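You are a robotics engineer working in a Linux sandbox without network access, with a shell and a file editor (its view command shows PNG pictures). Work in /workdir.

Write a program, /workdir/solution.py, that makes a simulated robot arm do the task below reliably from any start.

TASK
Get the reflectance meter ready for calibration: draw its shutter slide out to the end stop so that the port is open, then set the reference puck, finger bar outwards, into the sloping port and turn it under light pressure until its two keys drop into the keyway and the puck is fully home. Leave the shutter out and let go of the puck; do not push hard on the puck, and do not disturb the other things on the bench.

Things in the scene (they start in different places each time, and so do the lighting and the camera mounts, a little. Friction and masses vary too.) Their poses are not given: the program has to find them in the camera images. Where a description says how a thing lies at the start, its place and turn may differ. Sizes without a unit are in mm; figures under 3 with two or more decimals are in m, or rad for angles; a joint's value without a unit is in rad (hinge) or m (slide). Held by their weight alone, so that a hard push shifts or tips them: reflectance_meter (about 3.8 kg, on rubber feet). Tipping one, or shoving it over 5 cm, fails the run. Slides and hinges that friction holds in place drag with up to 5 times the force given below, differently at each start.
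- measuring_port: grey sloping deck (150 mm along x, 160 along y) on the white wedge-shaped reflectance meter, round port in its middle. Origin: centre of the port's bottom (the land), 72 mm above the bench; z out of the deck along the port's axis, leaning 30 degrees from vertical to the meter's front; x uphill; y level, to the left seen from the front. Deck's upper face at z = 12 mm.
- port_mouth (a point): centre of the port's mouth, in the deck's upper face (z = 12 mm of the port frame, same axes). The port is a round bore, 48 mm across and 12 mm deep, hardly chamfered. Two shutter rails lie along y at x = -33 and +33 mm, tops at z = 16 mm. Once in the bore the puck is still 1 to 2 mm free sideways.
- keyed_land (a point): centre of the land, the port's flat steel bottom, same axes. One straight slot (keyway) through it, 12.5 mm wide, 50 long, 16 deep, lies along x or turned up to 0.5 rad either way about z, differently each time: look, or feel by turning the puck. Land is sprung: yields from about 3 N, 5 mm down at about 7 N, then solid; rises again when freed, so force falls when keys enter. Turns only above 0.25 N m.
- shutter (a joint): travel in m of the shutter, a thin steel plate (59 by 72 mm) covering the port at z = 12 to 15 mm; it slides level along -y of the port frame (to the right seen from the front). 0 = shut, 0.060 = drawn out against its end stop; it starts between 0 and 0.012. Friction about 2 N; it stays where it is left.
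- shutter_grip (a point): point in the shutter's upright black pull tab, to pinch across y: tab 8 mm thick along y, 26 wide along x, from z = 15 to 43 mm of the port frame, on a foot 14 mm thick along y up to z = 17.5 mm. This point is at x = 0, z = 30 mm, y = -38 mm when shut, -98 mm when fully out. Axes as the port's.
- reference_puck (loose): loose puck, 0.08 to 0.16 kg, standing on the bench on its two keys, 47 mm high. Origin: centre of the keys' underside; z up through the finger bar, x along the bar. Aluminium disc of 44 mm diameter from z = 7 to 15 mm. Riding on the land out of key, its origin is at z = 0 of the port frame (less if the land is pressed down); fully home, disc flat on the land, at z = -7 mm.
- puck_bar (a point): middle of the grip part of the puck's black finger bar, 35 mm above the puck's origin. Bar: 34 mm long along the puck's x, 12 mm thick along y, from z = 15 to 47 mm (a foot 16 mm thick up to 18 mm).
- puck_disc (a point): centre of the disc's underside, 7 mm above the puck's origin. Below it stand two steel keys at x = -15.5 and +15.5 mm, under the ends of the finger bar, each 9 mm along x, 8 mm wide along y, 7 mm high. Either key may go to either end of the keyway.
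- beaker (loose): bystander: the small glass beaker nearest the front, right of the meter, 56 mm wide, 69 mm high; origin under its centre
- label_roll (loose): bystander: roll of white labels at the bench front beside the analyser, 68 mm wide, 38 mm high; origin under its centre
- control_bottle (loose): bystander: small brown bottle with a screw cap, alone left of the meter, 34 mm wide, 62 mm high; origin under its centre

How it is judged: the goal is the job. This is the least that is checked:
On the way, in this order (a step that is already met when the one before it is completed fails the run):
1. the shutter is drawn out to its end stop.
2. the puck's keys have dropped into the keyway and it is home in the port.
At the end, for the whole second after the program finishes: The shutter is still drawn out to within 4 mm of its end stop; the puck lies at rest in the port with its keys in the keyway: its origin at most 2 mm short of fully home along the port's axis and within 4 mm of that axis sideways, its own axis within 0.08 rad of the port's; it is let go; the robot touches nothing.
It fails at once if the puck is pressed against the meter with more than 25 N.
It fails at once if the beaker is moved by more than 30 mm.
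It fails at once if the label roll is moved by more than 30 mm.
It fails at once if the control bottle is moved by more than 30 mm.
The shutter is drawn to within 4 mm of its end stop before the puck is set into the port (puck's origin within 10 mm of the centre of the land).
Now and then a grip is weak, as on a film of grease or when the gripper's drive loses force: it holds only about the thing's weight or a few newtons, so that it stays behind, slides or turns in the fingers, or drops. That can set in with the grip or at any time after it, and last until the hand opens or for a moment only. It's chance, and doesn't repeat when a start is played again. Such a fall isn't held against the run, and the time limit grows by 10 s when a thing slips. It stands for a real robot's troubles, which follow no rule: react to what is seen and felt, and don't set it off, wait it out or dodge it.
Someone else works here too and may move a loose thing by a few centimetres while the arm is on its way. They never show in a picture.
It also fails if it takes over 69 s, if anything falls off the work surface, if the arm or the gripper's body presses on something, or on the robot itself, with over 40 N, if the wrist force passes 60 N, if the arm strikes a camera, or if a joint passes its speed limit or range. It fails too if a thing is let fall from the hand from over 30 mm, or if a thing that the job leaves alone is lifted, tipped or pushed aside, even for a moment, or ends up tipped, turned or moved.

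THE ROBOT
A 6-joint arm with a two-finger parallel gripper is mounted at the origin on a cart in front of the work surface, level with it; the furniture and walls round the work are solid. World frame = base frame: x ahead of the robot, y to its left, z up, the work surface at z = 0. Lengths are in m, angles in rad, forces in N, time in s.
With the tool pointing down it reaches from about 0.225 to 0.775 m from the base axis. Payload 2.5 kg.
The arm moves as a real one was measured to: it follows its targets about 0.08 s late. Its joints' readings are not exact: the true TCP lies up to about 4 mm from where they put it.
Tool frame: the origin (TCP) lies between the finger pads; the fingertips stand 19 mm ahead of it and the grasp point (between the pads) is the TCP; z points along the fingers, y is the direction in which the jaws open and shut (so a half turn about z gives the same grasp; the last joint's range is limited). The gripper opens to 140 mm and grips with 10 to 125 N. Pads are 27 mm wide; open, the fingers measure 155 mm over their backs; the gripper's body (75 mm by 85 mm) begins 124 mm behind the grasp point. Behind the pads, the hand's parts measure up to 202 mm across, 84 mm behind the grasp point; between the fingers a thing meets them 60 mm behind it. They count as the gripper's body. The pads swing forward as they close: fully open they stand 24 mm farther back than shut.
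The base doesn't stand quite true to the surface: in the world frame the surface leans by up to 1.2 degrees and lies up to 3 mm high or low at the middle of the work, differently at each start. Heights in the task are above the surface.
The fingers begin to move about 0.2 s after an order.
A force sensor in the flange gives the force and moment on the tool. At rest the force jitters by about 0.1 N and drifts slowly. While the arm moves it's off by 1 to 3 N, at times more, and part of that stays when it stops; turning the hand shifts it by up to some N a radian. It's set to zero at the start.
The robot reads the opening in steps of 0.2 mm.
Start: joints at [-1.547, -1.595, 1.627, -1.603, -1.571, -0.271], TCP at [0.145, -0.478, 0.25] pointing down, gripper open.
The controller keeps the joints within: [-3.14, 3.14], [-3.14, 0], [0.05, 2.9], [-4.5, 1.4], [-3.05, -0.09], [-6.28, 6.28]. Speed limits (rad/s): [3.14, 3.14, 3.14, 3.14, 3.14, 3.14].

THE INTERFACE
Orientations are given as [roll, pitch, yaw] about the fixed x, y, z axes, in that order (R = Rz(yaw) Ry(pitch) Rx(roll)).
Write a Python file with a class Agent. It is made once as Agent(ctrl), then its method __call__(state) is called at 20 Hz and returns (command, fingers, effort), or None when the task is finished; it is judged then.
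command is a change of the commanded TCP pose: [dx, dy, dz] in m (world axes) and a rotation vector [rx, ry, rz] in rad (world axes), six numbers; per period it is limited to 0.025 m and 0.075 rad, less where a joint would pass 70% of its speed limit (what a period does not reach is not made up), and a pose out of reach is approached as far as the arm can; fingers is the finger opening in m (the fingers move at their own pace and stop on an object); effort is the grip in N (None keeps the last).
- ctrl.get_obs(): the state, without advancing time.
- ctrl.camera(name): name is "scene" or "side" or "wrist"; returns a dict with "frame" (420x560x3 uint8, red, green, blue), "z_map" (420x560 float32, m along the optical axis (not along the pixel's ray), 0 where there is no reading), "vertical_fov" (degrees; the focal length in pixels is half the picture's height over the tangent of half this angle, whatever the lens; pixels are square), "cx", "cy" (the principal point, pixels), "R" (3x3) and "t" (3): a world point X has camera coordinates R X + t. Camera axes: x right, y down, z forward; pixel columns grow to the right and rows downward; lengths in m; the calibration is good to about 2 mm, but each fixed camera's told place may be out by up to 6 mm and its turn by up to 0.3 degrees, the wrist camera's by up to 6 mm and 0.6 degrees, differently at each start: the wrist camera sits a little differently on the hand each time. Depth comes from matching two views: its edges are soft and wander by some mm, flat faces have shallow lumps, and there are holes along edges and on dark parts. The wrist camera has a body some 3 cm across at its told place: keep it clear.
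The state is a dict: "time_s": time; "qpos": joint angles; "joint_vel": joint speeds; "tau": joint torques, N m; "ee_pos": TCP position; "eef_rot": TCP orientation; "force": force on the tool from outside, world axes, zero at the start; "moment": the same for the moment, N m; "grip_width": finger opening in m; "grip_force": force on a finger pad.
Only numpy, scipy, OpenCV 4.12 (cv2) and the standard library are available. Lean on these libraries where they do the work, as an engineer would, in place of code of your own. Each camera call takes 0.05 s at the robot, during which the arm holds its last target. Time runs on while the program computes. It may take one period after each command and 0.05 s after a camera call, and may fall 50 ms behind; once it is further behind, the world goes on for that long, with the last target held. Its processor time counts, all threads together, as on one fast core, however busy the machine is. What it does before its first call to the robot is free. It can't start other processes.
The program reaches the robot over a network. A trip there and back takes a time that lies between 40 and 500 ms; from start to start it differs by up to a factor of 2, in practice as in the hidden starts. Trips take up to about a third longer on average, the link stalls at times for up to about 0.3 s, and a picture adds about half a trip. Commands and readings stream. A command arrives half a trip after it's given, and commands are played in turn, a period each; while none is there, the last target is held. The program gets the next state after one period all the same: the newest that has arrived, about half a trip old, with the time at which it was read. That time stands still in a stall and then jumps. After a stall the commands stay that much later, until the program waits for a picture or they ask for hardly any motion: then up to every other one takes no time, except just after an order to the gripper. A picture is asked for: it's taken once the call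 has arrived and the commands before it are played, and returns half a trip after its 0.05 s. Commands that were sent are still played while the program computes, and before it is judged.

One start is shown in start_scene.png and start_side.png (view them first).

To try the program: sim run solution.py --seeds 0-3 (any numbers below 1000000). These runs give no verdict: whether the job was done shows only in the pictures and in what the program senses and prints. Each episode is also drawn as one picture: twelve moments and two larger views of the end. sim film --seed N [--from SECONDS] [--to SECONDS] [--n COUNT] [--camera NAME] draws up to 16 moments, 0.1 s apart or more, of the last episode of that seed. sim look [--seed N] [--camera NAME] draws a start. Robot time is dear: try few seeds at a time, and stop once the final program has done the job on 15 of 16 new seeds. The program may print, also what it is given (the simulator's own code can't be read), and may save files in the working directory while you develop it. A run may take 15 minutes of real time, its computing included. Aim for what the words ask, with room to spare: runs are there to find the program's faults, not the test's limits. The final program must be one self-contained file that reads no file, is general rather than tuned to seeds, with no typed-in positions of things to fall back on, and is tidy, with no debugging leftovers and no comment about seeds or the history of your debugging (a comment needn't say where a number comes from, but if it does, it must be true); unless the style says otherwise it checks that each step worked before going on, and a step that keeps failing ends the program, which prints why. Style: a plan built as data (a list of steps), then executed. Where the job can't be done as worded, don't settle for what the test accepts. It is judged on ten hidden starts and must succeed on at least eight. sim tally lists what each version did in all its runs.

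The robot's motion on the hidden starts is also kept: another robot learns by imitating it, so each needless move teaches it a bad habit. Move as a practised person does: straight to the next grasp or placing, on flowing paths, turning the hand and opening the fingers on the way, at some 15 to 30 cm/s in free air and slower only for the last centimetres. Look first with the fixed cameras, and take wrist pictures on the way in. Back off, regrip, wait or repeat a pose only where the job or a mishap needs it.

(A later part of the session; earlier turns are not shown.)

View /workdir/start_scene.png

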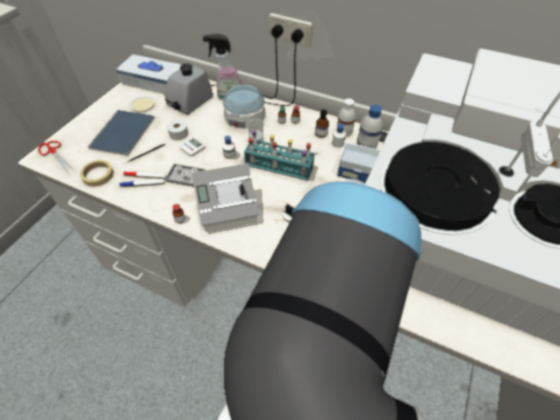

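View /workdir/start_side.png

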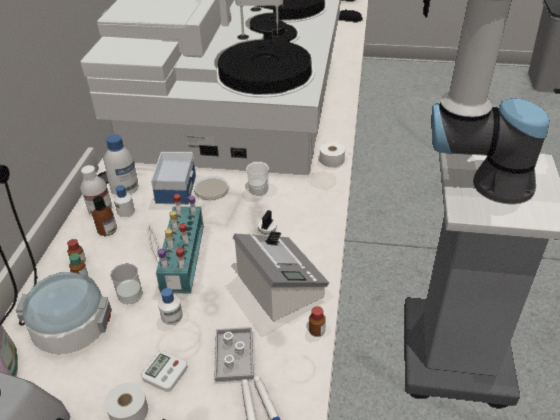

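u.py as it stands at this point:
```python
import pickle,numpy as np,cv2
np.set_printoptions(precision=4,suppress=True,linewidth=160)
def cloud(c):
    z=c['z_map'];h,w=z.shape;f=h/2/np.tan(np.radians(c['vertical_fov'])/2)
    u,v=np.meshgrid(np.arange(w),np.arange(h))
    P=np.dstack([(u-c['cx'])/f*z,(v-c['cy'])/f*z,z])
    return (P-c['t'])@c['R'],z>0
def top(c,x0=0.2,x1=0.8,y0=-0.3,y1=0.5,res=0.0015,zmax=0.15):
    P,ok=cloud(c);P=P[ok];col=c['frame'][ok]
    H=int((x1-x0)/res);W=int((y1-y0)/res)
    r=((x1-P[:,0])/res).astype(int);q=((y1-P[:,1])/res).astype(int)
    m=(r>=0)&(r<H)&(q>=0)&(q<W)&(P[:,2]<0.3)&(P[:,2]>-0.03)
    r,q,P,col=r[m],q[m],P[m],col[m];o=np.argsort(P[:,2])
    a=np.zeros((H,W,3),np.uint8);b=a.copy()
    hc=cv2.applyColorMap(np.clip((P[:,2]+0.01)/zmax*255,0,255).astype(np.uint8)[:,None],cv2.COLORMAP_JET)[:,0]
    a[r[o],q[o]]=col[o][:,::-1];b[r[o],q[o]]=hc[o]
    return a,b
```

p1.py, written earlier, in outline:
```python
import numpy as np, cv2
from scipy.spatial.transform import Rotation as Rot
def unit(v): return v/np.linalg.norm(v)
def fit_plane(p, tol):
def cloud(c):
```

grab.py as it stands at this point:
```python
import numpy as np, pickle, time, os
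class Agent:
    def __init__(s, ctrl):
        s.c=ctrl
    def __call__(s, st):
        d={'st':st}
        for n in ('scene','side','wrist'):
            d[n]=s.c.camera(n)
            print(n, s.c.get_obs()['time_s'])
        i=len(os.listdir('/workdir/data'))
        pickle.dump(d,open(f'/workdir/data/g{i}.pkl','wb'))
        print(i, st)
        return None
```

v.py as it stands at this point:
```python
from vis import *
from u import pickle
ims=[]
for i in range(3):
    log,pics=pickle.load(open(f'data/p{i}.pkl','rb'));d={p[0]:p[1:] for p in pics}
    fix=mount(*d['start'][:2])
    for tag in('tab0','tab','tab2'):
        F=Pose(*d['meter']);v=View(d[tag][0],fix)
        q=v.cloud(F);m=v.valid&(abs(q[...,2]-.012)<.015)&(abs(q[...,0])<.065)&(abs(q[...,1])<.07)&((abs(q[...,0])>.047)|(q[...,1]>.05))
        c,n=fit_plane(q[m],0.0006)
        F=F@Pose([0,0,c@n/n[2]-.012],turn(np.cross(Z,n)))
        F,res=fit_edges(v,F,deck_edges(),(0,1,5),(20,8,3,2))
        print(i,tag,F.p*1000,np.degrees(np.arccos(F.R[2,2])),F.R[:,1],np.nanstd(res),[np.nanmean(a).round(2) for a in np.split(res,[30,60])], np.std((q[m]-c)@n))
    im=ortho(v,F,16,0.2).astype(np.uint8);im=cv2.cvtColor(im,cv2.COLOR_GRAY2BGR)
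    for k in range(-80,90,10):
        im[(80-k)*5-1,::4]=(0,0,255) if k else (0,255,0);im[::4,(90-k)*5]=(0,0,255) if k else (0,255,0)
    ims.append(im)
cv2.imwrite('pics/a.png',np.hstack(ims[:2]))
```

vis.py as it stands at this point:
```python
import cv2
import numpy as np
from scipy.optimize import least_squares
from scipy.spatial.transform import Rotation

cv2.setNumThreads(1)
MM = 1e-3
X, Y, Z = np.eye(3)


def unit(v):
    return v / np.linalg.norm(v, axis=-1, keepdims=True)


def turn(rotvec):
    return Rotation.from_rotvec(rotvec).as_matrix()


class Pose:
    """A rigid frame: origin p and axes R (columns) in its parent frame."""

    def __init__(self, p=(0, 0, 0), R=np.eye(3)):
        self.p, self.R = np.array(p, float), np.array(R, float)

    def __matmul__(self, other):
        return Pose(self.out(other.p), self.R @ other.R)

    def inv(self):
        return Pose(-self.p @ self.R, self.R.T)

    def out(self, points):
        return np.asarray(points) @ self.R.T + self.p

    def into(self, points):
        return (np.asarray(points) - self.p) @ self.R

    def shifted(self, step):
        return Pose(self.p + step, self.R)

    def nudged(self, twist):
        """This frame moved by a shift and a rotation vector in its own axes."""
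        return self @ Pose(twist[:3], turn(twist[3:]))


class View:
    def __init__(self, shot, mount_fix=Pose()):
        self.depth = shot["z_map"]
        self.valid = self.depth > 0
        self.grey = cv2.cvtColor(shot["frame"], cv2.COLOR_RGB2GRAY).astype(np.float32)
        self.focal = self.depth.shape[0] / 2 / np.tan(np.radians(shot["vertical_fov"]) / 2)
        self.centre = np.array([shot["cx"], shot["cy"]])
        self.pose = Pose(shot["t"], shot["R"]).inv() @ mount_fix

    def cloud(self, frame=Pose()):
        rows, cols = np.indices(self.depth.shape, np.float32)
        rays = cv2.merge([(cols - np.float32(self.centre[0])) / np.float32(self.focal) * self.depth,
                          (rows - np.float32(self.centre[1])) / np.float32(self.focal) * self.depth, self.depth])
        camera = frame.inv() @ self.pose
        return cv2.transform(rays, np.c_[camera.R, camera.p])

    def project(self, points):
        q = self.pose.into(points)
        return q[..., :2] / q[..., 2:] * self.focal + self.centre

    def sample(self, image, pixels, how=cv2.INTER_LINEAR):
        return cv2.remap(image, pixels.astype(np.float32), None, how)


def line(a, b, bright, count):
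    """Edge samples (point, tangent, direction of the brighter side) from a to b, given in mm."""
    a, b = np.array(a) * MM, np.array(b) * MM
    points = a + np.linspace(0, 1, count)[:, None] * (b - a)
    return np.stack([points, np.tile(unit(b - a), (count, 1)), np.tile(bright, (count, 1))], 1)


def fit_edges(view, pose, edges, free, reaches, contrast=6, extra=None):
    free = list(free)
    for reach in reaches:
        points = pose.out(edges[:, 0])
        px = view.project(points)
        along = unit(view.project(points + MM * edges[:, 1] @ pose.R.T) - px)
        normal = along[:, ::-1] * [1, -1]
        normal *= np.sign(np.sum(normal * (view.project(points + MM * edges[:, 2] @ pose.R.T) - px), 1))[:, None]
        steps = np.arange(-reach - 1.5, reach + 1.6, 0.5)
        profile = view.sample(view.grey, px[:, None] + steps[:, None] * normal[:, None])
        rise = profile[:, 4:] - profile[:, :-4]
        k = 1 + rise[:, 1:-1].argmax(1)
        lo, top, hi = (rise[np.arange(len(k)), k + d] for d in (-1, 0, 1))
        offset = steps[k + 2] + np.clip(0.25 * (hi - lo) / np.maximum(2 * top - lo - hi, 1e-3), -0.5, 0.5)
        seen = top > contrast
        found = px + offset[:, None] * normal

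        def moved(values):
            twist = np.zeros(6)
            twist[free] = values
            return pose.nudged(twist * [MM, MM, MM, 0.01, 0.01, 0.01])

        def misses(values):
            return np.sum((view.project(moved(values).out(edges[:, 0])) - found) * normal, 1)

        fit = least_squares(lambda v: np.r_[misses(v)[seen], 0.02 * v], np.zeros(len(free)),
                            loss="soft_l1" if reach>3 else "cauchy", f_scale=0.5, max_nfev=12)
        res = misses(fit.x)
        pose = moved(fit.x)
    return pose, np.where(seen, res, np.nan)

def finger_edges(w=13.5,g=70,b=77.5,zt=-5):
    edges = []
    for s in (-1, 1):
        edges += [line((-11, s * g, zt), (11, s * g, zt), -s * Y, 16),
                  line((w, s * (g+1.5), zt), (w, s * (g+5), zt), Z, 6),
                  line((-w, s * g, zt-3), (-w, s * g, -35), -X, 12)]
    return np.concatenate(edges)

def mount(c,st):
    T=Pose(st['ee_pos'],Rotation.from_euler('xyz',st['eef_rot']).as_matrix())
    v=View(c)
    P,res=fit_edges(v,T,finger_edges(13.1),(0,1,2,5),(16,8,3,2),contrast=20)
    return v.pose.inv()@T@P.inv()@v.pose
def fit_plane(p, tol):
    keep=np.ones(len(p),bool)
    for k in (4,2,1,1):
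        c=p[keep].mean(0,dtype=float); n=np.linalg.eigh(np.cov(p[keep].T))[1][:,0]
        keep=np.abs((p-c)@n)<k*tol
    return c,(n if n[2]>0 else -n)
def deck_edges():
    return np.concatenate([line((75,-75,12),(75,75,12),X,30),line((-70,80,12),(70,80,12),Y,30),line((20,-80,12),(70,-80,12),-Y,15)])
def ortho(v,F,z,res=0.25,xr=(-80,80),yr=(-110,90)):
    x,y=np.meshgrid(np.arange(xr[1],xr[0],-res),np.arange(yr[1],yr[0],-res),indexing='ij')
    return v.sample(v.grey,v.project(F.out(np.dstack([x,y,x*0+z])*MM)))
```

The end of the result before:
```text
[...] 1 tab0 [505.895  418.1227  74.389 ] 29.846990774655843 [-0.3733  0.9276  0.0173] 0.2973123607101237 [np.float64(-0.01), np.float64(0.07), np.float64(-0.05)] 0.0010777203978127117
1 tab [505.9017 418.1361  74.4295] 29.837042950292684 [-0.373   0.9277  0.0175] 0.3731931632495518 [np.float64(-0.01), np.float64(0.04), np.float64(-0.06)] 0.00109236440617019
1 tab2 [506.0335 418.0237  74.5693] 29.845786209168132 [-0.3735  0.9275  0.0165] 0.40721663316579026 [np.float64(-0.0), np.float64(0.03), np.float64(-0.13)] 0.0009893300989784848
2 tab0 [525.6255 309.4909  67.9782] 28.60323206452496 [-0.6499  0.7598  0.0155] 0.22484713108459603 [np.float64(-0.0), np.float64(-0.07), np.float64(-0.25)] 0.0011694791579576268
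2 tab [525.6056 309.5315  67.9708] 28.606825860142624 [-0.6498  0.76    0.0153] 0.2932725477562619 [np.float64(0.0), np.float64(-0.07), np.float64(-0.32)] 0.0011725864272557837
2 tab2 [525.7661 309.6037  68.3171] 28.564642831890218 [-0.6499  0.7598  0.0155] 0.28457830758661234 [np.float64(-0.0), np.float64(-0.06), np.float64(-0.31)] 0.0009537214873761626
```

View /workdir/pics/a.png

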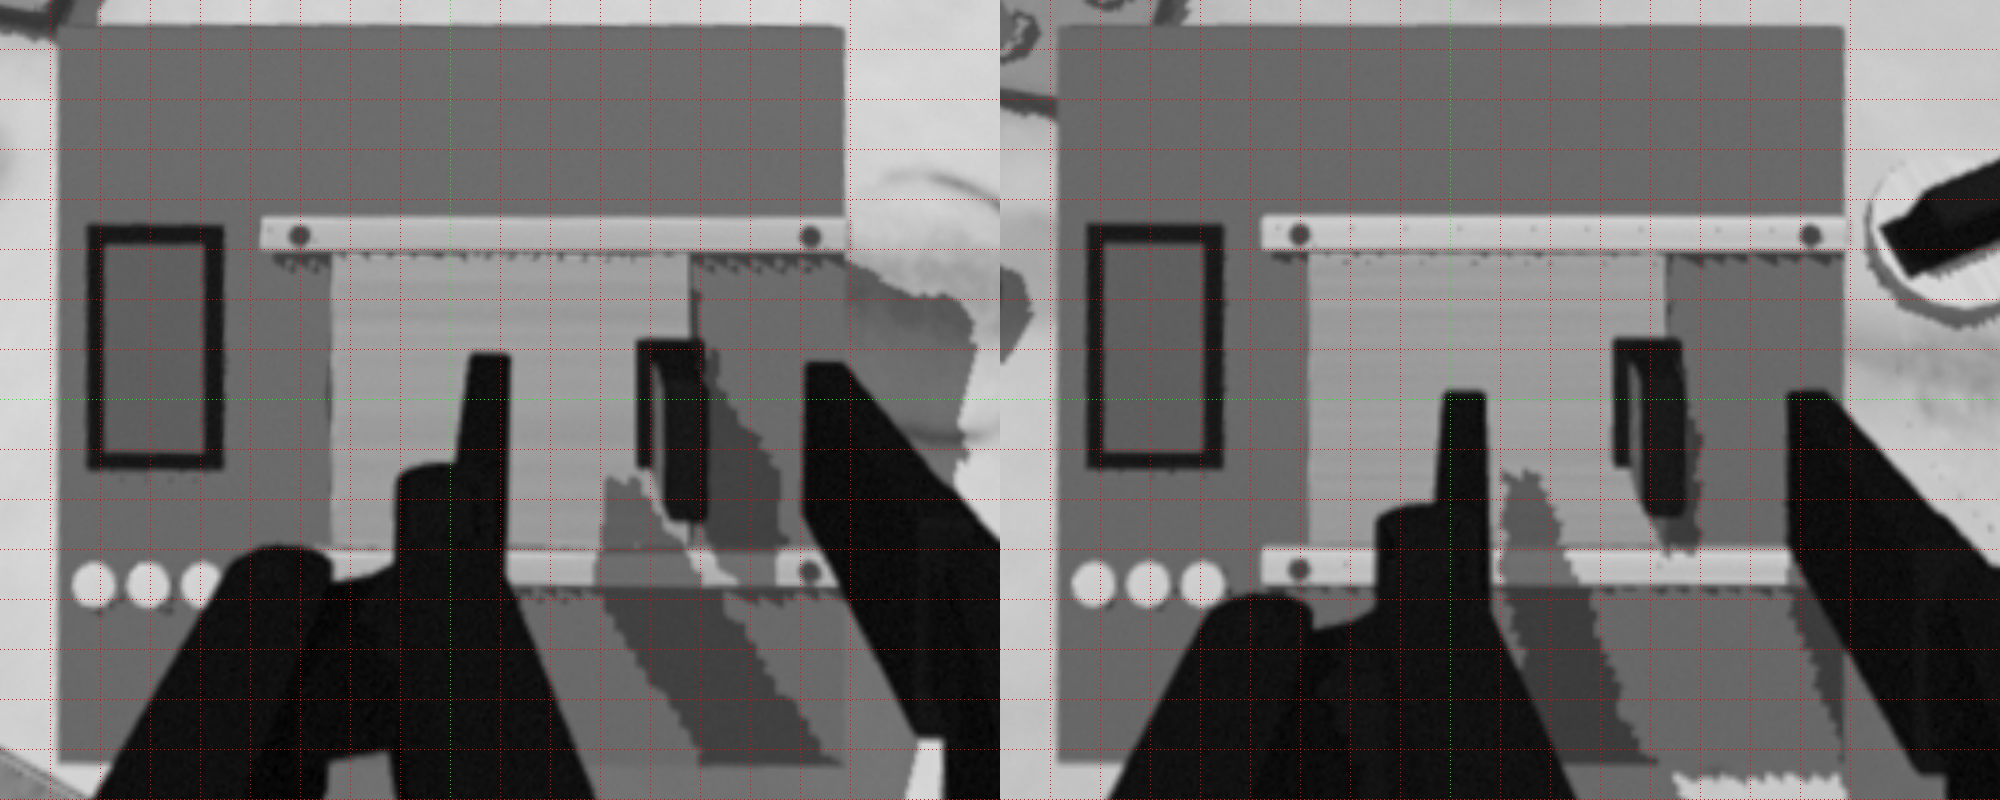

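```bash
cd /workdir; cat > v.py <<'E'
from vis import *
from u import pickle
import time
np.set_printoptions(precision=3,suppress=True)
BAR=np.array([[x,y,z] for x in(-17,17) for y in(-6,6) for z in(15,47)])*MM
def bench_of(v):
    P=v.cloud();c,n=fit_plane(P[v.valid&(abs(P[...,2])<.02)&(P[...,0]>.3)][::7],.003)
    return Pose(c,turn(np.cross(Z,n)))
def spot(v,val,bench):
    P=v.cloud(bench);h=P[...,2]
    white=np.median(val[v.valid&(abs(h)<.006)])
    dark=(val<0.4*white)&~(v.valid&((h>.075)|(h<-.02)))
    n,lab,st,cen=cv2.connectedComponentsWithStats(cv2.morphologyEx(dark.astype(np.uint8),cv2.MORPH_OPEN,np.ones((3,3),np.uint8)))
    cam=bench.inv()@v.pose;out=[]
    for i in range(1,n):
        ray=cam.R@np.r_[(cen[i]-v.centre)/v.focal,1];d=(.031-cam.p[2])/ray[2]
        area=st[i,4]*(d/v.focal/MM)**2
        if d<0 or not 300<area<1800: continue
        m=(lab==i);hh=h[m&v.valid]
        p=(cam.p+d*ray)*[1,1,0]
        rows,cols=np.nonzero(m);best=(0,0)
        for yaw in np.arange(0,np.pi,np.pi/24):
            hull=cv2.convexHull(v.project((bench@Pose(p,turn(yaw*Z))).out(BAR)).astype(np.float32))[:,0]
            e=np.roll(hull,-1,0)-hull;nn=unit(e[:,::-1]*[1,-1])
            s=(np.c_[cols,rows]@nn.T-np.sum(hull*nn,1)).max(1)
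            inter=np.clip(.5-s,0,1).sum()
            best=max(best,(inter/(len(rows)+cv2.contourArea(hull)-inter),yaw))
        out.append((round(best[0],2),round(best[1],2),bench.out(p),round(area),np.percentile(hh,[50,90]) if len(hh) else None,round(np.median(val[m])/white,2)))
    for o in sorted(out,key=lambda o:-o[0])[:3]:print('    ',*o)
for i in range(6):
    d=pickle.load(open(f'data/g{i}.pkl','rb'))
    for k in('side','scene'):
        v=View(d[k]);print(i,k);spot(v,d[k]['frame'].max(2),bench_of(v))
for i in range(3):
    log,pics=pickle.load(open(f'data/p{i}.pkl','rb'));d={p[0]:p[1:] for p in pics}
    fix=mount(*d['start'][:2]);b=bench_of(View(d['side'][0]))
    for k in('side','side2','tab','puck'):
        v=View(d[k][0],fix if k in('tab','puck') else Pose());print(i,k,d['meter'][0]);spot(v,d[k][0]['frame'].max(2),b)
    T=Pose(*d['puck'][2:]);q=v.cloud(T)[v.valid]*1000;q=q[q[:,2]<25]
    print([(z,np.percentile(q[abs(q[:,2]-z)<5][:,:2],[.2,99.8],axis=0).T.round().tolist()) for z in range(10,-130,-10)])
E
python3 v.py
```

```text
0 side
     0.85 1.05 [0.494 0.22  0.002] 865 [0.033 0.043] 0.13
     0.79 1.31 [0.831 0.808 0.009] 943 [0.042 0.052] 0.13
     0.75 1.44 [ 0.671 -0.381  0.006] 706 None 0.1
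0 scene
     0.83 1.57 [0.961 0.301 0.011] 1236 [0.055 0.068] 0.34
     0.74 1.7 [0.83  0.817 0.009] 1107 [0.037 0.05 ] 0.25
     0.68 2.62 [ 0.856 -0.175  0.007] 686 None 0.13
1 side
     0.84 0.0 [ 0.473  0.24  -0.01 ] 928 [0.032 0.041] 0.16
     0.83 1.7 [ 0.727 -0.95  -0.029] 597 None 0.16
     0.68 1.31 [ 0.663 -0.767 -0.026] 659 None 0.17
1 scene
     0.79 1.83 [0.962 0.304 0.004] 1121 [0.056 0.069] 0.34
     0.75 1.7 [0.715 0.341 0.003] 1202 [0.008 0.015] 0.33
     0.74 1.57 [0.828 0.821 0.013] 926 [0.04  0.048] 0.22
2 side
     0.85 1.18 [0.46  0.111 0.001] 793 [0.029 0.042] 0.13
     0.81 2.36 [ 0.642 -0.972  0.001] 1035 None 0.11
     0.7 2.09 [ 0.744 -0.385 -0.002] 624 None 0.11
2 scene
     0.74 0.39 [ 0.704  0.45  -0.002] 776 [0.014 0.048] 0.34
     0.72 1.96 [ 0.966  0.303 -0.006] 1046 [0.053 0.069] 0.35
     0.69 2.62 [ 0.797 -0.103 -0.005] 707 None 0.13
3 side
     0.65 0.92 [ 0.633 -0.412 -0.013] 812 None 0.12
     0.58 1.96 [ 0.159 -1.155 -0.021] 1009 None 0.12
     0.56 3.01 [ 0.689 -0.006 -0.008] 842 [0.064 0.072] 0.18
3 scene
     0.62 1.18 [0.832 0.815 0.013] 651 [0.038 0.049] 0.32
     0.38 0.13 [0.956 0.288 0.004] 305 [0.053 0.059] 0.39
4 side
     0.8 1.18 [ 0.168 -1.021  0.007] 736 [0.036 0.036] 0.17
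     0.73 1.7 [ 0.474  0.274 -0.   ] 467 [0.027 0.042] 0.33
     0.62 3.01 [ 0.693 -0.011 -0.002] 940 [0.065 0.072] 0.25
4 scene
     0.77 1.83 [ 0.957  0.301 -0.   ] 1141 [0.054 0.067] 0.37
     0.66 1.7 [ 0.828  0.825 -0.   ] 1071 [0.036 0.046] 0.3
     0.61 2.09 [0.466 0.27  0.006] 575 [0.035 0.045] 0.26
5 side
     0.83 2.23 [0.528 0.256 0.   ] 776 [0.03 0.04] 0.1
     0.78 1.96 [ 0.675 -0.376 -0.012] 778 None 0.08
     0.77 2.36 [ 0.737 -0.629 -0.016] 890 None 0.13
5 scene
     0.77 2.36 [ 0.966  0.303 -0.002] 1458 [0.053 0.067] 0.31
     0.68 3.01 [ 0.963  0.157 -0.004] 837 [0.054 0.071] 0.35
     0.65 0.52 [ 0.756 -0.065 -0.008] 700 None 0.1
0 side [0.503 0.389 0.066]
     0.84 0.0 [ 0.473  0.24  -0.01 ] 928 [0.032 0.041] 0.16
     0.83 1.7 [ 0.727 -0.95  -0.029] 597 None 0.16
     0.68 1.31 [ 0.663 -0.767 -0.026] 659 None 0.17
0 side2 [0.503 0.389 0.066]
     0.69 1.57 [ 0.221  0.499 -0.007] 579 None 0.34
     0.65 1.31 [-0.236 -0.944 -0.035] 468 None 0.33
     0.65 1.83 [ 0.71   0.439 -0.005] 466 [0.007 0.022] 0.38
0 tab [0.503 0.389 0.066]
     0.7 0.65 [ 0.458  0.575 -0.005] 1249 [0.04  0.057] 0.24
     0.62 1.05 [ 0.466  0.295 -0.009] 449 [0.056 0.062] 0.32
     0.34 0.39 [ 0.796  0.177 -0.009] 758 [0.019 0.028] 0.38
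0 puck [0.503 0.389 0.066]
     0.91 3.01 [ 0.48   0.221 -0.01 ] 689 [0.05  0.054] 0.14
     0.21 0.65 [ 0.541  0.316 -0.008] 577 [0.041 0.066] 0.37
[(10, [[-96.0, 13.0], [-113.0, 143.0]]), (0, [[-94.0, 14.0], [-64.0, 131.0]]), (-10, [[-84.0, 14.0], [-74.0, 122.0]]), (-20, [[-80.0, 14.0], [-72.0, 121.0]]), (-30, [[-70.0, 14.0], [-98.0, 84.0]]), (-40, [[-56.0, 17.0], [-81.0, 88.0]]), (-50, [[-50.0, 19.0], [-66.0, 77.0]]), (-60, [[-43.0, 13.0], [-66.0, 78.0]]), (-70, [[-35.0, 12.0], [-68.0, 73.0]]), (-80, [[-26.0, 12.0], [-69.0, 67.0]]), (-90, [[-21.0, 12.0], [-66.0, 62.0]]), (-100, [[-14.0, 12.0], [-65.0, 57.0]]), (-110, [[-7.0, 14.0], [-63.0, 52.0]]), (-120, [[2.0, 17.0], [-61.0, 47.0]])]
1 side [0.505 0.43  0.073]
     0.65 0.92 [ 0.633 -0.412 -0.013] 812 None 0.12
     0.58 1.96 [ 0.159 -1.155 -0.021] 1009 None 0.12
     0.56 3.01 [ 0.689 -0.006 -0.008] 842 [0.064 0.072] 0.18
1 side2 [0.505 0.43  0.073]
     0.72 3.01 [ 0.473  0.067 -0.006] 1045 None 0.12
     0.66 0.39 [ 0.426 -0.094 -0.008] 1016 None 0.13
     0.55 3.01 [ 0.688 -0.005 -0.008] 790 [0.065 0.073] 0.18
1 tab [0.505 0.43  0.073]
     0.9 2.36 [ 0.604  0.315 -0.004] 765 [0.045 0.05 ] 0.13
     0.8 0.65 [ 0.465  0.373 -0.002] 505 [0.057 0.065] 0.33
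     0.64 1.83 [ 0.487  0.556 -0.   ] 709 [0.044 0.059] 0.29
1 puck [0.505 0.43  0.073]
     0.91 2.36 [ 0.604  0.314 -0.004] 661 [0.05  0.052] 0.19
[(10, [[-104.0, 14.0], [-112.0, 134.0]]), (0, [[-92.0, 14.0], [-60.0, 78.0]]), (-10, [[-88.0, 13.0], [-70.0, 90.0]]), (-20, [[-80.0, 13.0], [-68.0, 79.0]]), (-30, [[-68.0, 14.0], [-66.0, 86.0]]), (-40, [[-57.0, 17.0], [-89.0, 85.0]]), (-50, [[-53.0, 19.0], [-57.0, 75.0]]), (-60, [[-41.0, 14.0], [-64.0, 75.0]]), (-70, [[-34.0, 13.0], [-62.0, 63.0]]), (-80, [[-26.0, 13.0], [-66.0, 62.0]]), (-90, [[-17.0, 13.0], [-60.0, 61.0]]), (-100, [[-11.0, 13.0], [-61.0, 57.0]]), (-110, [[-7.0, 14.0], [-61.0, 51.0]]), (-120, [[3.0, 18.0], [-59.0, 31.0]])]
2 side [0.524 0.316 0.075]
     0.85 1.18 [0.46  0.111 0.001] 793 [0.029 0.042] 0.13
     0.81 2.36 [ 0.642 -0.972  0.001] 1035 None 0.11
     0.7 2.09 [ 0.744 -0.385 -0.002] 624 None 0.11
2 side2 [0.524 0.316 0.075]
     0.84 1.18 [0.46  0.111 0.001] 786 [0.03  0.043] 0.15
     0.73 1.44 [-0.403 -1.106  0.019] 646 None 0.33
     0.68 1.96 [ 0.598 -0.995  0.002] 640 None 0.11
2 tab [0.524 0.316 0.075]
     0.74 0.26 [ 0.508  0.245 -0.   ] 585 [0.05  0.057] 0.36
     0.6 0.0 [ 0.458  0.532 -0.   ] 722 [0.017 0.03 ] 0.29
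     0.4 0.65 [ 0.785  0.165 -0.004] 1632 [0.018 0.036] 0.35
2 puck [0.524 0.316 0.075]
[(10, [[-96.0, 14.0], [-97.0, 150.0]]), (0, [[-95.0, 13.0], [-98.0, 140.0]]), (-10, [[-72.0, 13.0], [-67.0, 127.0]]), (-20, [[-62.0, 13.0], [-63.0, 125.0]]), (-30, [[-68.0, 14.0], [-65.0, 103.0]]), (-40, [[-57.0, 17.0], [-65.0, 98.0]]), (-50, [[-51.0, 19.0], [-64.0, 80.0]]), (-60, [[-42.0, 13.0], [-64.0, 73.0]]), (-70, [[-34.0, 12.0], [-68.0, 78.0]]), (-80, [[-26.0, 12.0], [-67.0, 70.0]]), (-90, [[-21.0, 13.0], [-63.0, 66.0]]), (-100, [[-13.0, 12.0], [-61.0, 60.0]]), (-110, [[-8.0, 14.0], [-60.0, 56.0]]), (-120, [[1.0, 18.0], [-58.0, 49.0]])]
```

```bash
cd /workdir; cat > grab.py <<'E'
import numpy as np, pickle, os
class Agent:
    def __init__(s, ctrl):
        s.c=ctrl
    def __call__(s, st):
        d={'st':st}
        for n in ('scene','side','wrist'):
            d[n]=s.c.camera(n)
        i=6
        while True:
            try: f=open(f'/workdir/data/g{i}.pkl','xb');break
            except FileExistsError: i+=1
        pickle.dump(d,f);f.close()
        print('g',i)
        return None
E
sim run grab.py --seeds 6-23 | grep -E "^seed|  g " | paste - - | cut -c1-60
cat > v2.py <<'E'
from vis import *
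from u import pickle
import p1
ims=[]
for i in range(24):
    d=pickle.load(open(f'data/g{i}.pkl','rb'))
    im=cv2.resize(d['side']['frame'][130:320,180:370,::-1],None,fx=1.6,fy=1.6).copy()
    cv2.putText(im,str(i),(5,20),0,.7,(0,0,255),2);ims.append(im)
cv2.imwrite('pics/a.png',np.vstack([np.hstack(ims[k:k+6]) for k in range(0,24,6)]))
E
python3 v2.py
```

View /workdir/pics/a.png

```text
seed 6: ran (1.96 s)	    g 7
seed 7: ran (1.78 s)	    g 8
seed 8: ran (1.87 s)	    g 9
seed 9: ran (1.77 s)	    g 6
seed 10: ran (1.92 s)	    g 10
seed 11: ran (1.82 s)	    g 12
seed 12: ran (1.78 s)	    g 11
seed 13: ran (1.91 s)	    g 13
seed 14: ran (1.96 s)	    g 14
seed 15: ran (1.77 s)	    g 17
seed 16: ran (1.72 s)	    g 16
seed 17: ran (1.71 s)	    g 15
seed 18: ran (1.85 s)	    g 18
seed 19: ran (1.95 s)	    g 19
seed 20: ran (1.79 s)	    g 20
seed 21: ran (1.91 s)	    g 21
seed 22: ran (1.75 s)	    g 22
seed 23: ran (1.92 s)	    g 23
```

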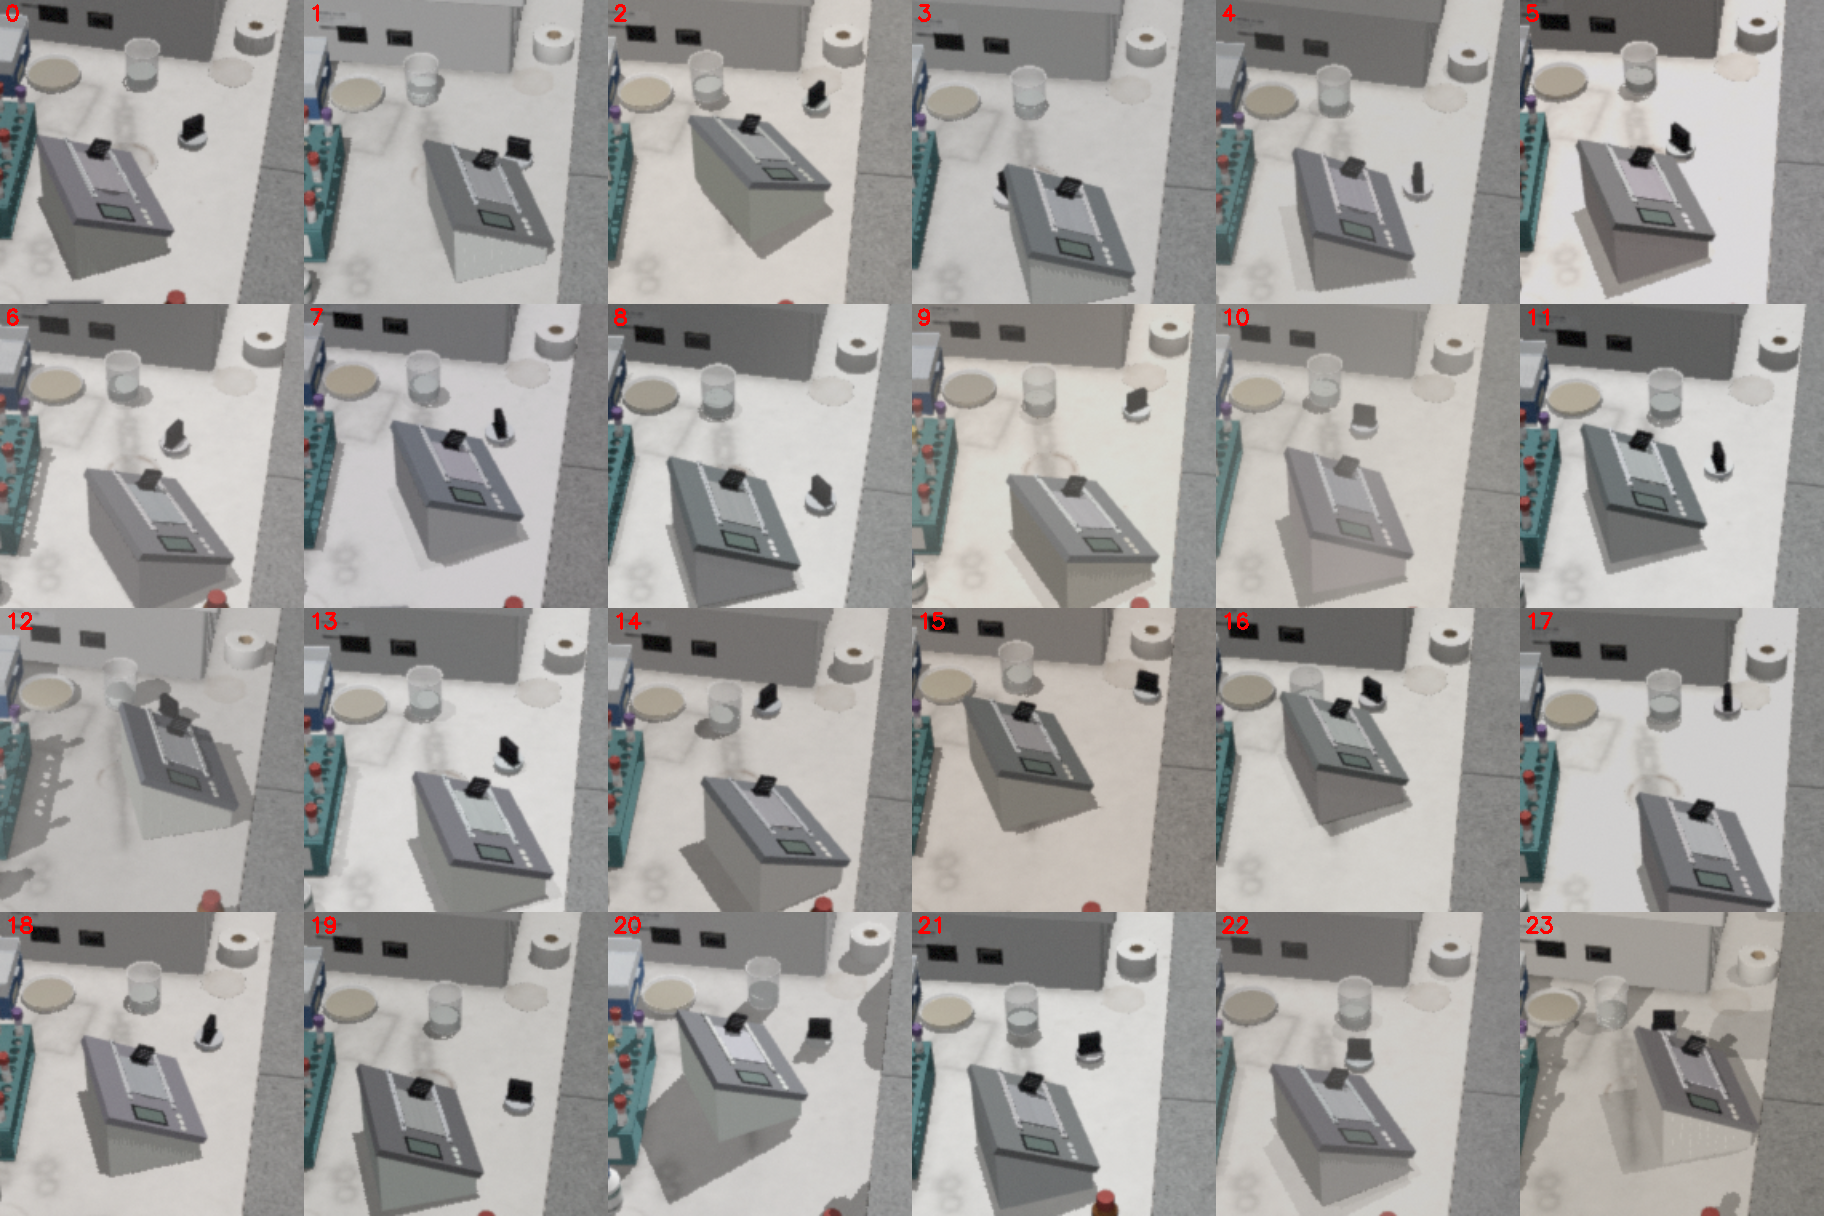

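```bash
cd /workdir; cat > a_geom.py <<'E'
"""Prepare the reflectance meter: draw its shutter out, then seat the reference puck in the keyed port.

The job is the list PLAN at the end of the file. Each step is a generator that yields one arm command per period,
checks its own result and raises StepFailed if it is wrong; the plan says where to resume.
"""
from collections import Counter, namedtuple

import cv2
import numpy as np
from scipy.optimize import least_squares
from scipy.spatial.transform import Rotation

cv2.setNumThreads(1)

MM = 1e-3
PERIOD = 0.05
X, Y, Z = np.eye(3)

# The meter, in the port frame.
DECK_Z = 12 * MM
DECK_HALF = np.array([75, 80]) * MM
TAB_SHUT_Y = -38 * MM
TAB_TOP_Z = 43 * MM
SHUTTER_TRAVEL = 60 * MM
HOME_Z = -7 * MM

# The puck, in its own frame.
BAR_CENTRE = np.array([0, 0, 31]) * MM
BAR_HALF = np.array([17, 6, 16]) * MM
DISC_RADIUS, DISC_CENTRE_Z, DISC_HALF = 22 * MM, 11 * MM, 4 * MM


class StepFailed(Exception):
    """A step's check came out wrong."""


# ---------------------------------------------------------------- geometry

def unit(v):
    return v / np.linalg.norm(v, axis=-1, keepdims=True)


def turn(rotvec):
    return Rotation.from_rotvec(rotvec).as_matrix()


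def rotvec(R):
    return Rotation.from_matrix(R).as_rotvec()


def angle_between(a, b):
    return np.arccos(np.clip(a @ b, -1, 1))


class Pose:
    """A rigid frame: origin p and axes R (columns) in its parent frame."""

    def __init__(self, p=(0, 0, 0), R=np.eye(3)):
        self.p, self.R = np.array(p, float), np.array(R, float)

    def __matmul__(self, other):
        return Pose(self.out(other.p), self.R @ other.R)

    def inv(self):
        return Pose(-self.p @ self.R, self.R.T)

    def out(self, points):
        """Points of this frame in the parent frame."""
        return np.asarray(points) @ self.R.T + self.p

    def into(self, points):
        """Points of the parent frame in this frame."""
        return (np.asarray(points) - self.p) @ self.R

    def shifted(self, step):
        """This frame moved by a step given in the parent frame."""
        return Pose(self.p + step, self.R)

    def nudged(self, twist):
        """This frame moved by a shift (mm) and a rotation vector (0.01 rad) in its own axes."""
        return self @ Pose(twist[:3] * MM, turn(twist[3:] * 0.01))

    def aligned(self, axis):
        """This frame turned the shortest way until its z lies along the axis."""
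        cross = np.cross(self.R[:, 2], axis)
        return Pose(self.p, turn(cross / np.sinc(angle_between(self.R[:, 2], axis) / np.pi)) @ self.R)


def fit_plane(points, tolerance):
    """Robust plane through the points: a point on it and its upward normal."""
    keep = np.ones(len(points), bool)
    for slack in (8, 4, 2, 1):
        if keep.sum() < 20:
            raise StepFailed("a flat face is not where it should be in the picture")
        centre = points[keep].mean(0, dtype=float)
        normal = np.linalg.eigh(np.cov(points[keep].T))[1][:, 0]
        keep = np.abs((points - centre) @ normal) < slack * tolerance
    return centre, normal * np.sign(normal[2])


def signed_distance(excess):
    """Signed distance to a box, from how far each point lies beyond its half sizes."""
    return np.linalg.norm(np.maximum(excess, 0), axis=-1) + np.minimum(excess.max(-1), 0)


def bar_distance(points):
    return signed_distance(np.abs(points - BAR_CENTRE) - BAR_HALF)


def disc_distance(points):
    radial, axial = np.hypot(points[..., 0], points[..., 1]), np.abs(points[..., 2] - DISC_CENTRE_Z)
    return signed_distance(np.stack([radial - DISC_RADIUS, axial - DISC_HALF], -1))


E
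cat > b_vis.py <<'E'
# ---------------------------------------------------------------- pictures

class View:
    """One picture with its depth and camera pose; mount_fix corrects the pose in the camera's own axes."""

    def __init__(self, shot, mount_fix=Pose()):
        self.depth = shot["z_map"]
        self.valid = self.depth > 0
        self.light = np.maximum.reduce(cv2.split(shot["frame"])).astype(np.float32)
        self.focal = self.depth.shape[0] / 2 / np.tan(np.radians(shot["vertical_fov"]) / 2)
        self.centre = np.array([shot["cx"], shot["cy"]])
        self.pose = Pose(shot["t"], shot["R"]).inv() @ mount_fix
        rows, cols = self.depth.shape
        across = ((np.arange(cols) - self.centre[0]) / self.focal).astype(np.float32)
        down = ((np.arange(rows) - self.centre[1]) / self.focal).astype(np.float32)
        self.points = cv2.merge([across * self.depth, down[:, None] * self.depth, self.depth])

    def cloud(self, frame=Pose()):
        """Every pixel's 3D point in the given frame."""
        camera = frame.inv() @ self.pose
        return cv2.transform(self.points, np.c_[camera.R, camera.p])

    def project(self, points):
        q = self.pose.into(points)
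        return q[..., :2] / q[..., 2:] * self.focal + self.centre

    def smooth(self, step):
        """Pixels whose depth differs from their neighbours' by less than the step."""
        return self.valid & (cv2.morphologyEx(self.depth, cv2.MORPH_GRADIENT, np.ones((3, 3), np.uint8)) < step)

    def hidden(self, points):
        """Which of the points have something well in front of them."""
        nearest = cv2.erode(np.where(self.valid, self.depth, np.float32(9)), np.ones((9, 9), np.uint8))
        return sample(nearest, self.project(points)[None])[0] < self.pose.into(points)[:, 2] - 15 * MM


def sample(image, pixels):
    return cv2.remap(image, pixels.astype(np.float32), None, cv2.INTER_LINEAR)


def blobs(mask):
    """Labels, statistics and centres of a mask's connected parts, specks left out."""
    opened = cv2.morphologyEx(mask.astype(np.uint8), cv2.MORPH_OPEN, np.ones((3, 3), np.uint8))
    return cv2.connectedComponentsWithStats(opened)[1:]


def line(a, b, bright, count):
    """Samples (point, tangent, direction to the brighter side) of a straight edge from a to b, in mm."""
    a, b = np.array(a) * MM, np.array(b) * MM
    points = a + np.linspace(0, 1, count)[:, None] * (b - a)
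    return np.stack([points, np.tile(unit(b - a), (count, 1)), np.tile(bright, (count, 1))], 1)


def fit_edges(view, pose, edges, free, reaches, contrast=12):
    """Move the pose along its free axes (0-2 shift, 3-5 turn) until the model edges lie on the picture's edges.

    Each pass searches as many pixels to either side as its entry in reaches. Returns the pose and the share of
    edge samples that end up on an edge.
    """
    axes = np.eye(6)[list(free)]
    for reach in reaches:
        points = pose.out(edges[:, 0])
        pixels = view.project(points)
        along, bright = (view.project(points + MM * edges[:, k] @ pose.R.T) - pixels for k in (1, 2))
        normal = unit(along)[:, ::-1] * [1, -1]
        normal *= np.sign(np.sum(normal * bright, 1))[:, None]
        steps = np.arange(-reach - 1.5, reach + 1.6, 0.5)
        profile = sample(view.light, pixels[:, None] + steps[:, None] * normal[:, None])
        rise = profile[:, 4:] - profile[:, :-4]
        peak = 1 + rise[:, 1:-1].argmax(1)
        before, top, after = (rise[np.arange(len(peak)), peak + d] for d in (-1, 0, 1))
        fine = np.clip(0.25 * (after - before) / np.maximum(2 * top - before - after, 1e-3), -0.5, 0.5)
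        found = pixels + (steps[peak + 2] + fine)[:, None] * normal
        seen = top > contrast

        def misses(values):
            return np.sum((view.project(pose.nudged(values @ axes).out(edges[:, 0])) - found) * normal, 1)[seen]

        fit = least_squares(lambda v: np.r_[misses(v), 0.05 * v], np.zeros(len(axes)),
                            loss="soft_l1" if reach > 3 else "cauchy", f_scale=0.5, max_nfev=12)
        share = np.sum(np.abs(misses(fit.x)) < 1.2) / len(edges)
        pose = pose.nudged(fit.x @ axes)
    return pose, share


# The tips of the fully open fingers, in the tool frame.
FINGER_EDGES = np.concatenate([edge for s in (-1, 1) for edge in (
    line((-11, s * 70, -5), (11, s * 70, -5), -s * Y, 16),
    line((13.1, s * 71.5, -5), (13.1, s * 75, -5), X, 6),
    line((-13.1, s * 70, -8), (-13.1, s * 70, -35), -X, 12))])

# The deck's outline against the bench and the rails' outer edges against the deck, in the port frame.
DECK_EDGES = np.concatenate([
    line((75, -75, 12), (75, 75, 12), X, 30),
    line((-70, 80, 12), (70, 80, 12), Y, 30),
    line((-70, -80, 12), (-45, -80, 12), -Y, 6),
    line((42, -80, 12), (70, -80, 12), -Y, 12),
    line((36.5, -75, 16), (36.5, 35, 16), -X, 20)])


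def calibrate_mount(view, hand):
    """Correction of the wrist camera's pose that puts the open fingers where they really are."""
    seen, share = fit_edges(view, hand, FINGER_EDGES, (0, 1, 2, 5), (18, 8, 3, 2))
    if share < 0.6:
        raise StepFailed("the fingertips are not clear in the wrist picture")
    return view.pose.inv() @ hand @ seen.inv() @ view.pose


def find_bench(view):
    """A frame on the work surface, and the x of the surface's front edge."""
    cloud = view.cloud()
    flat = cloud[view.valid & (np.abs(cloud[..., 2]) < 0.02) & (cloud[..., 0] > 0.25)][::7]
    centre, up = fit_plane(flat, 3 * MM)
    return Pose(centre).aligned(up), np.percentile(flat[:, 0], 0.5)


def find_port(view, bench):
    """Rough port frame from a fixed camera: the one deck-sized face that slopes by 30 degrees."""
    cloud = view.cloud(bench)
    band = view.valid & (cloud[..., 2] > 35 * MM) & (cloud[..., 2] < 130 * MM)
    weight = cv2.blur(view.valid.astype(np.float32), (7, 7))
    blurred = cv2.blur(cloud * view.valid[..., None], (7, 7)) / np.maximum(weight, 1e-3)[..., None]
    normal = np.cross(cv2.Sobel(blurred, -1, 0, 1, ksize=5)[band], cv2.Sobel(blurred, -1, 1, 0, ksize=5)[band])
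    slope = np.degrees(np.arctan2(np.hypot(normal[:, 0], normal[:, 1]), normal[:, 2]))
    sloping = band.copy()
    sloping[band] = np.abs(slope - 30) < 12
    labels, stats, _ = blobs(sloping)
    for label in 1 + np.argsort(-stats[1:, cv2.CC_STAT_AREA])[:3]:
        centre, axis = fit_plane(cloud[labels == label], 2 * MM)
        on_plane = band.copy()
        on_plane[band] = np.abs((cloud[band] - centre) @ axis) < 5 * MM
        faces = cv2.connectedComponents(on_plane.astype(np.uint8))[1]
        deck = cloud[faces == np.bincount(faces[on_plane & (labels == label)]).argmax()]
        centre, axis = fit_plane(deck, 2 * MM)
        level = unit(np.cross(axis, Z))
        face = Pose(centre, np.c_[np.cross(level, axis), level, axis])
        low, high = np.percentile(face.into(deck)[:, :2], [1, 99], axis=0)
        if abs(np.degrees(angle_between(axis, Z)) - 30) < 5 and np.all(np.abs(high - low - 2 * DECK_HALF) < 0.025):
            return bench @ face @ Pose([*(low + high) / 2, -DECK_Z])
    return None


def refine_port(view, port, reaches):
    """Port frame from a wrist picture: the deck's plane from depth, the rest from its edges."""
    x, y, z = cv2.split(view.cloud(port))
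    bare = (np.abs(x) > 48 * MM) & (np.abs(x) < 68 * MM) & (np.abs(y) < 70 * MM) & (np.abs(z - DECK_Z) < 18 * MM)
    bare |= (np.abs(x) < 48 * MM) & (np.abs(y - 62 * MM) < 10 * MM) & (np.abs(z - DECK_Z) < 18 * MM)
    bare &= view.smooth(4 * MM)
    centre, axis = fit_plane(np.c_[x[bare], y[bare], z[bare]][::3], 0.7 * MM)
    port = port @ Pose(centre @ axis / axis[2] * Z).aligned(axis) @ Pose(-DECK_Z * Z)
    edges = DECK_EDGES[~view.hidden(port.out(DECK_EDGES[:, 0]))]
    if len(edges) > len(DECK_EDGES) / 2:
        port, share = fit_edges(view, port, edges, (0, 1, 5), reaches)
        if share > 0.55:
            return port
    raise StepFailed("the deck's outline is not clear in the wrist picture")


def shutter_travel(view, port):
    """How far the shutter is drawn out, from where the top of its tab is seen."""
    x, y, z = cv2.split(view.cloud(port))
    top = view.valid & (np.abs(x) < 11 * MM) & (np.abs(z - TAB_TOP_Z) < 3 * MM)
    top &= (y < TAB_SHUT_Y + 10 * MM) & (y > TAB_SHUT_Y - SHUTTER_TRAVEL - 10 * MM)
    if top.sum() < 40:
        raise StepFailed("the shutter's tab is not in the wrist picture")
    return TAB_SHUT_Y - np.mean(np.percentile(y[top], [5, 95]))


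def spot_puck(view, bench, port):
    """Rough frame of the puck standing on the bench near the meter, from the outline of its dark bar, or None."""
    cloud = view.cloud(bench)
    height = np.where(view.valid, cloud[..., 2], np.nan)
    white = np.median(view.light[np.abs(height) < 6 * MM])
    low = ~((height > 75 * MM) | (height < -20 * MM))
    camera = bench.inv() @ view.pose
    corners = BAR_CENTRE + BAR_HALF * (2 * np.indices((2, 2, 2)).reshape(3, -1).T - 1)
    yaws = [turn(yaw * Z) for yaw in np.arange(0, np.pi, np.pi / 24)]
    best_match, best = 0.72, None
    for darkness in (0.3, 0.45, 0.62):
        labels, stats, centres = blobs(low & (view.light < darkness * white))
        for label in range(1, len(stats)):
            ray = camera.R @ np.r_[(centres[label] - view.centre) / view.focal, 1]
            depth = (BAR_CENTRE[2] - camera.p[2]) / ray[2]
            foot = camera.p + depth * ray - BAR_CENTRE
            area = stats[label, cv2.CC_STAT_AREA] * (depth / view.focal / MM) ** 2
            beside = port.into(bench.out(foot))
            if not (depth > 0 and 350 < area < 1600 and np.linalg.norm(beside) < 0.45
                    and np.abs(beside[:2]).max() > 0.095):
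                continue
            rows, cols = np.nonzero(labels == label)
            heights = height[rows, cols][view.valid[rows, cols]]
            if len(heights) < 10 or not 34 * MM < np.percentile(heights, 90) < 58 * MM:
                continue
            if not stands_free(view, bench, height, foot):
                continue
            for R in yaws:
                puck = bench @ Pose(foot, R)
                match = overlap(np.c_[cols, rows], view.project(puck.out(corners)))
                if match > best_match:
                    best_match, best = match, puck
    return best


def stands_free(view, bench, height, foot):
    """Whether a good part of a ring round the foot point is bare bench."""
    angles = np.linspace(0, 2 * np.pi, 24, endpoint=False)
    ring = foot + 40 * MM * np.c_[np.cos(angles), np.sin(angles), 0 * angles]
    return np.mean(np.abs(sample(height, view.project(bench.out(ring))[None])) < 12 * MM) > 0.25


def overlap(pixels, outline):
    """Intersection over union of a set of pixels and the convex hull of an outline."""
    hull = cv2.convexHull(outline.astype(np.float32))[:, 0]
    normals = unit(np.roll(hull, -1, 0) - hull)[:, ::-1] * [1, -1]
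    inside = np.clip(0.5 - (pixels @ normals.T - np.sum(hull * normals, 1)).max(1), 0, 1).sum()
    return inside / (len(pixels) + cv2.contourArea(hull) - inside)


E
cat > v.py <<'E'
exec(open('a_geom.py').read()+open('b_vis.py').read())
import pickle,time
np.set_printoptions(precision=3,suppress=True,linewidth=200)
for i in range(24):
    d=pickle.load(open(f'data/g{i}.pkl','rb'));st=d['st']
    T=Pose(st['ee_pos'],Rotation.from_euler('xyz',st['eef_rot']).as_matrix())
    t=time.process_time()
    w=View(d['wrist']);seen,share=fit_edges(w,T,FINGER_EDGES,(0,1,2,5),(18,8,3,2))
    v=View(d['side']);b,e=find_bench(v);P=find_port(v,b);k=spot_puck(v,b,P);t=time.process_time()-t
    v2=View(d['scene']);b2,_=find_bench(v2);P2=find_port(v2,b2)
    c=v.cloud()[v.smooth(.03)];an=c[(c[:,2]>.1)&(c[:,0]>.4)&(c[:,1]<.12)]
    print(i,'%.2f'%share,(T.inv()@seen).p*1000,'%.3f'%e,P.p,'%.2f'%np.arctan2(P.R[1,0],P.R[0,0]),P2 and P.into(P2.p),k and (k.p,P.into(k.p),round(float(np.arctan2(k.R[1,0],k.R[0,0])),2),np.sort(np.linalg.norm(an[:,:2]-k.p[:2],axis=1))[5].round(3)),'%.2f'%t)
E
OMP_NUM_THREADS=1 python3 v.py
```

```text
0 1.00 [ 0.32  -0.883 -3.559] 0.393 [0.584 0.414 0.078] 0.60 [-0.006 -0.003 -0.003] (array([0.494, 0.22 , 0.002]), array([-0.196, -0.11 ,  0.025]), 0.92, np.float64(0.155)) 0.06
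1 1.00 [-4.101  0.413 -0.53 ] 0.404 [0.503 0.389 0.066] 0.38 [-0.007  0.002  0.014] (array([ 0.473,  0.241, -0.01 ]), array([-0.109, -0.126, -0.023]), 3.01, np.float64(0.181)) 0.05
2 1.00 [-2.037 -4.947 -1.916] 0.392 [0.524 0.315 0.074] 0.69 [ 0.001 -0.005 -0.003] (array([0.459, 0.113, 0.001]), array([-0.191, -0.116,  0.026]), 1.05, np.float64(0.058)) 0.05
3 1.00 [-3.03   0.539 -2.448] 0.392 [0.505 0.43  0.073] 0.38 [-0.001 -0.01   0.007] None 0.04
4 1.00 [ 1.665 -0.697  3.591] 0.395 [0.55  0.396 0.07 ] 0.41 [-0.003 -0.002  0.008] (array([ 0.473,  0.275, -0.   ]), array([-0.138, -0.08 , -0.002]), 1.83, np.float64(0.21)) 0.05
5 1.00 [4.64  0.828 1.106] 0.395 [0.559 0.413 0.076] 0.52 [-0.002 -0.005 -0.003] (array([0.529, 0.255, 0.   ]), array([-0.127, -0.122, -0.013]), 2.23, np.float64(0.192)) 0.06
6 1.00 [ 0.758  1.94  -2.525] 0.398 [0.521 0.441 0.065] 0.64 [-0.003 -0.004  0.01 ] (array([ 0.532,  0.228, -0.009]), array([-0.138, -0.178, -0.01 ]), 1.18, np.float64(0.156)) 0.05
7 1.00 [-0.18   0.883 -5.432] 0.395 [0.526 0.371 0.078] 0.46 [-0.001 -0.011  0.001] (array([0.485, 0.212, 0.006]), array([-0.13 , -0.125, -0.006]), 1.83, np.float64(0.144)) 0.06
8 1.00 [ 0.016 -2.148 -2.807] 0.393 [0.547 0.421 0.081] 0.46 [-0.009 -0.007 -0.001] (array([0.443, 0.309, 0.005]), array([-0.161, -0.055,  0.009]), 2.36, np.float64(0.246)) 0.05
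9 1.00 [-1.301 -2.416 -2.775] 0.391 [0.506 0.44  0.075] 0.58 [ 0.007 -0.005 -0.005] (array([0.463, 0.129, 0.004]), array([-0.213, -0.238,  0.045]), 0.92, np.float64(0.08)) 0.05
10 1.00 [-2.951 -4.853  2.124] 0.395 [0.538 0.421 0.074] 0.38 [ 0.002 -0.011  0.003] (array([ 0.555,  0.176, -0.002]), array([-0.104, -0.234, -0.023]), 0.13, np.float64(0.105)) 0.04
11 1.00 [ 1.979 -1.537 -4.762] 0.396 [0.581 0.359 0.078] 0.40 [-0.006 -0.016 -0.002] (array([0.492, 0.248, 0.005]), array([-0.145, -0.067, -0.   ]), 1.83, np.float64(0.175)) 0.06
12 1.00 [-4.198  1.634  0.472] 0.404 [0.51  0.304 0.071] 0.36 [-0.016  0.001  0.007] None 0.04
13 1.00 [ 0.439  2.73  -3.859] 0.391 [0.501 0.421 0.076] 0.47 [ 0.    -0.006  0.   ] (array([0.485, 0.221, 0.002]), array([-0.129, -0.171, -0.01 ]), 2.23, np.float64(0.162)) 0.05
14 1.00 [-2.208  0.413 -1.577] 0.400 [0.509 0.425 0.072] 0.62 [-0.004  0.001  0.005] (array([0.57 , 0.094, 0.   ]), array([-0.16 , -0.304,  0.001]), 1.18, np.float64(0.026)) 0.05
15 1.00 [ 3.689 -1.399 -5.385] 0.392 [0.569 0.304 0.077] 0.48 None (array([0.418, 0.089, 0.002]), array([-0.237, -0.121,  0.062]), 2.88, np.float64(0.068)) 0.05
16 1.00 [-3.128 -1.421 -4.219] 0.399 [0.561 0.291 0.081] 0.43 [-0.005  0.    -0.008] (array([0.541, 0.114, 0.009]), array([-0.114, -0.153, -0.022]), 2.36, np.float64(0.048)) 0.06
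17 1.00 [ 0.445 -6.382 -4.708] 0.391 [0.487 0.457 0.072] 0.37 [-0.001 -0.012  0.001] (array([ 0.487,  0.089, -0.008]), array([-0.156, -0.342,  0.004]), 1.7, np.float64(0.027)) 0.05
18 1.00 [-3.308  0.177 -5.061] 0.394 [0.537 0.386 0.074] 0.39 [-0.002 -0.014 -0.   ] (array([ 0.468,  0.196, -0.002]), array([-0.156, -0.149,  0.002]), 1.44, np.float64(0.133)) 0.05
19 1.00 [-0.907 -3.762 -0.829] 0.401 [0.569 0.435 0.077] 0.37 [-0.015 -0.005  0.004] (array([ 0.449,  0.302, -0.   ]), array([-0.177, -0.08 ,  0.015]), 3.01, np.float64(0.241)) 0.05
20 1.00 [ 0.176 -0.631 -3.235] 0.402 [0.591 0.307 0.074] 0.56 [-0.003  0.003  0.005] (array([0.493, 0.179, 0.   ]), array([-0.167, -0.058,  0.007]), 0.13, np.float64(0.118)) 0.05
21 1.00 [ 2.469 -0.088 -3.058] 0.388 [0.545 0.415 0.069] 0.35 [ 0.011 -0.009  0.008] (array([ 0.492,  0.195, -0.001]), array([-0.143, -0.189, -0.001]), 0.39, np.float64(0.129)) 0.05
22 1.00 [-1.24   0.236  0.821] 0.391 [0.54  0.4   0.075] 0.61 [-0.011 -0.002 -0.001] (array([ 0.543,  0.219, -0.   ]), array([-0.124, -0.15 , -0.02 ]), 0.13, np.float64(0.15)) 0.05
23 1.00 [-1.569  0.134 -6.263] 0.395 [0.486 0.319 0.072] 0.42 [-0.003  0.005  0.008] None 0.04
```

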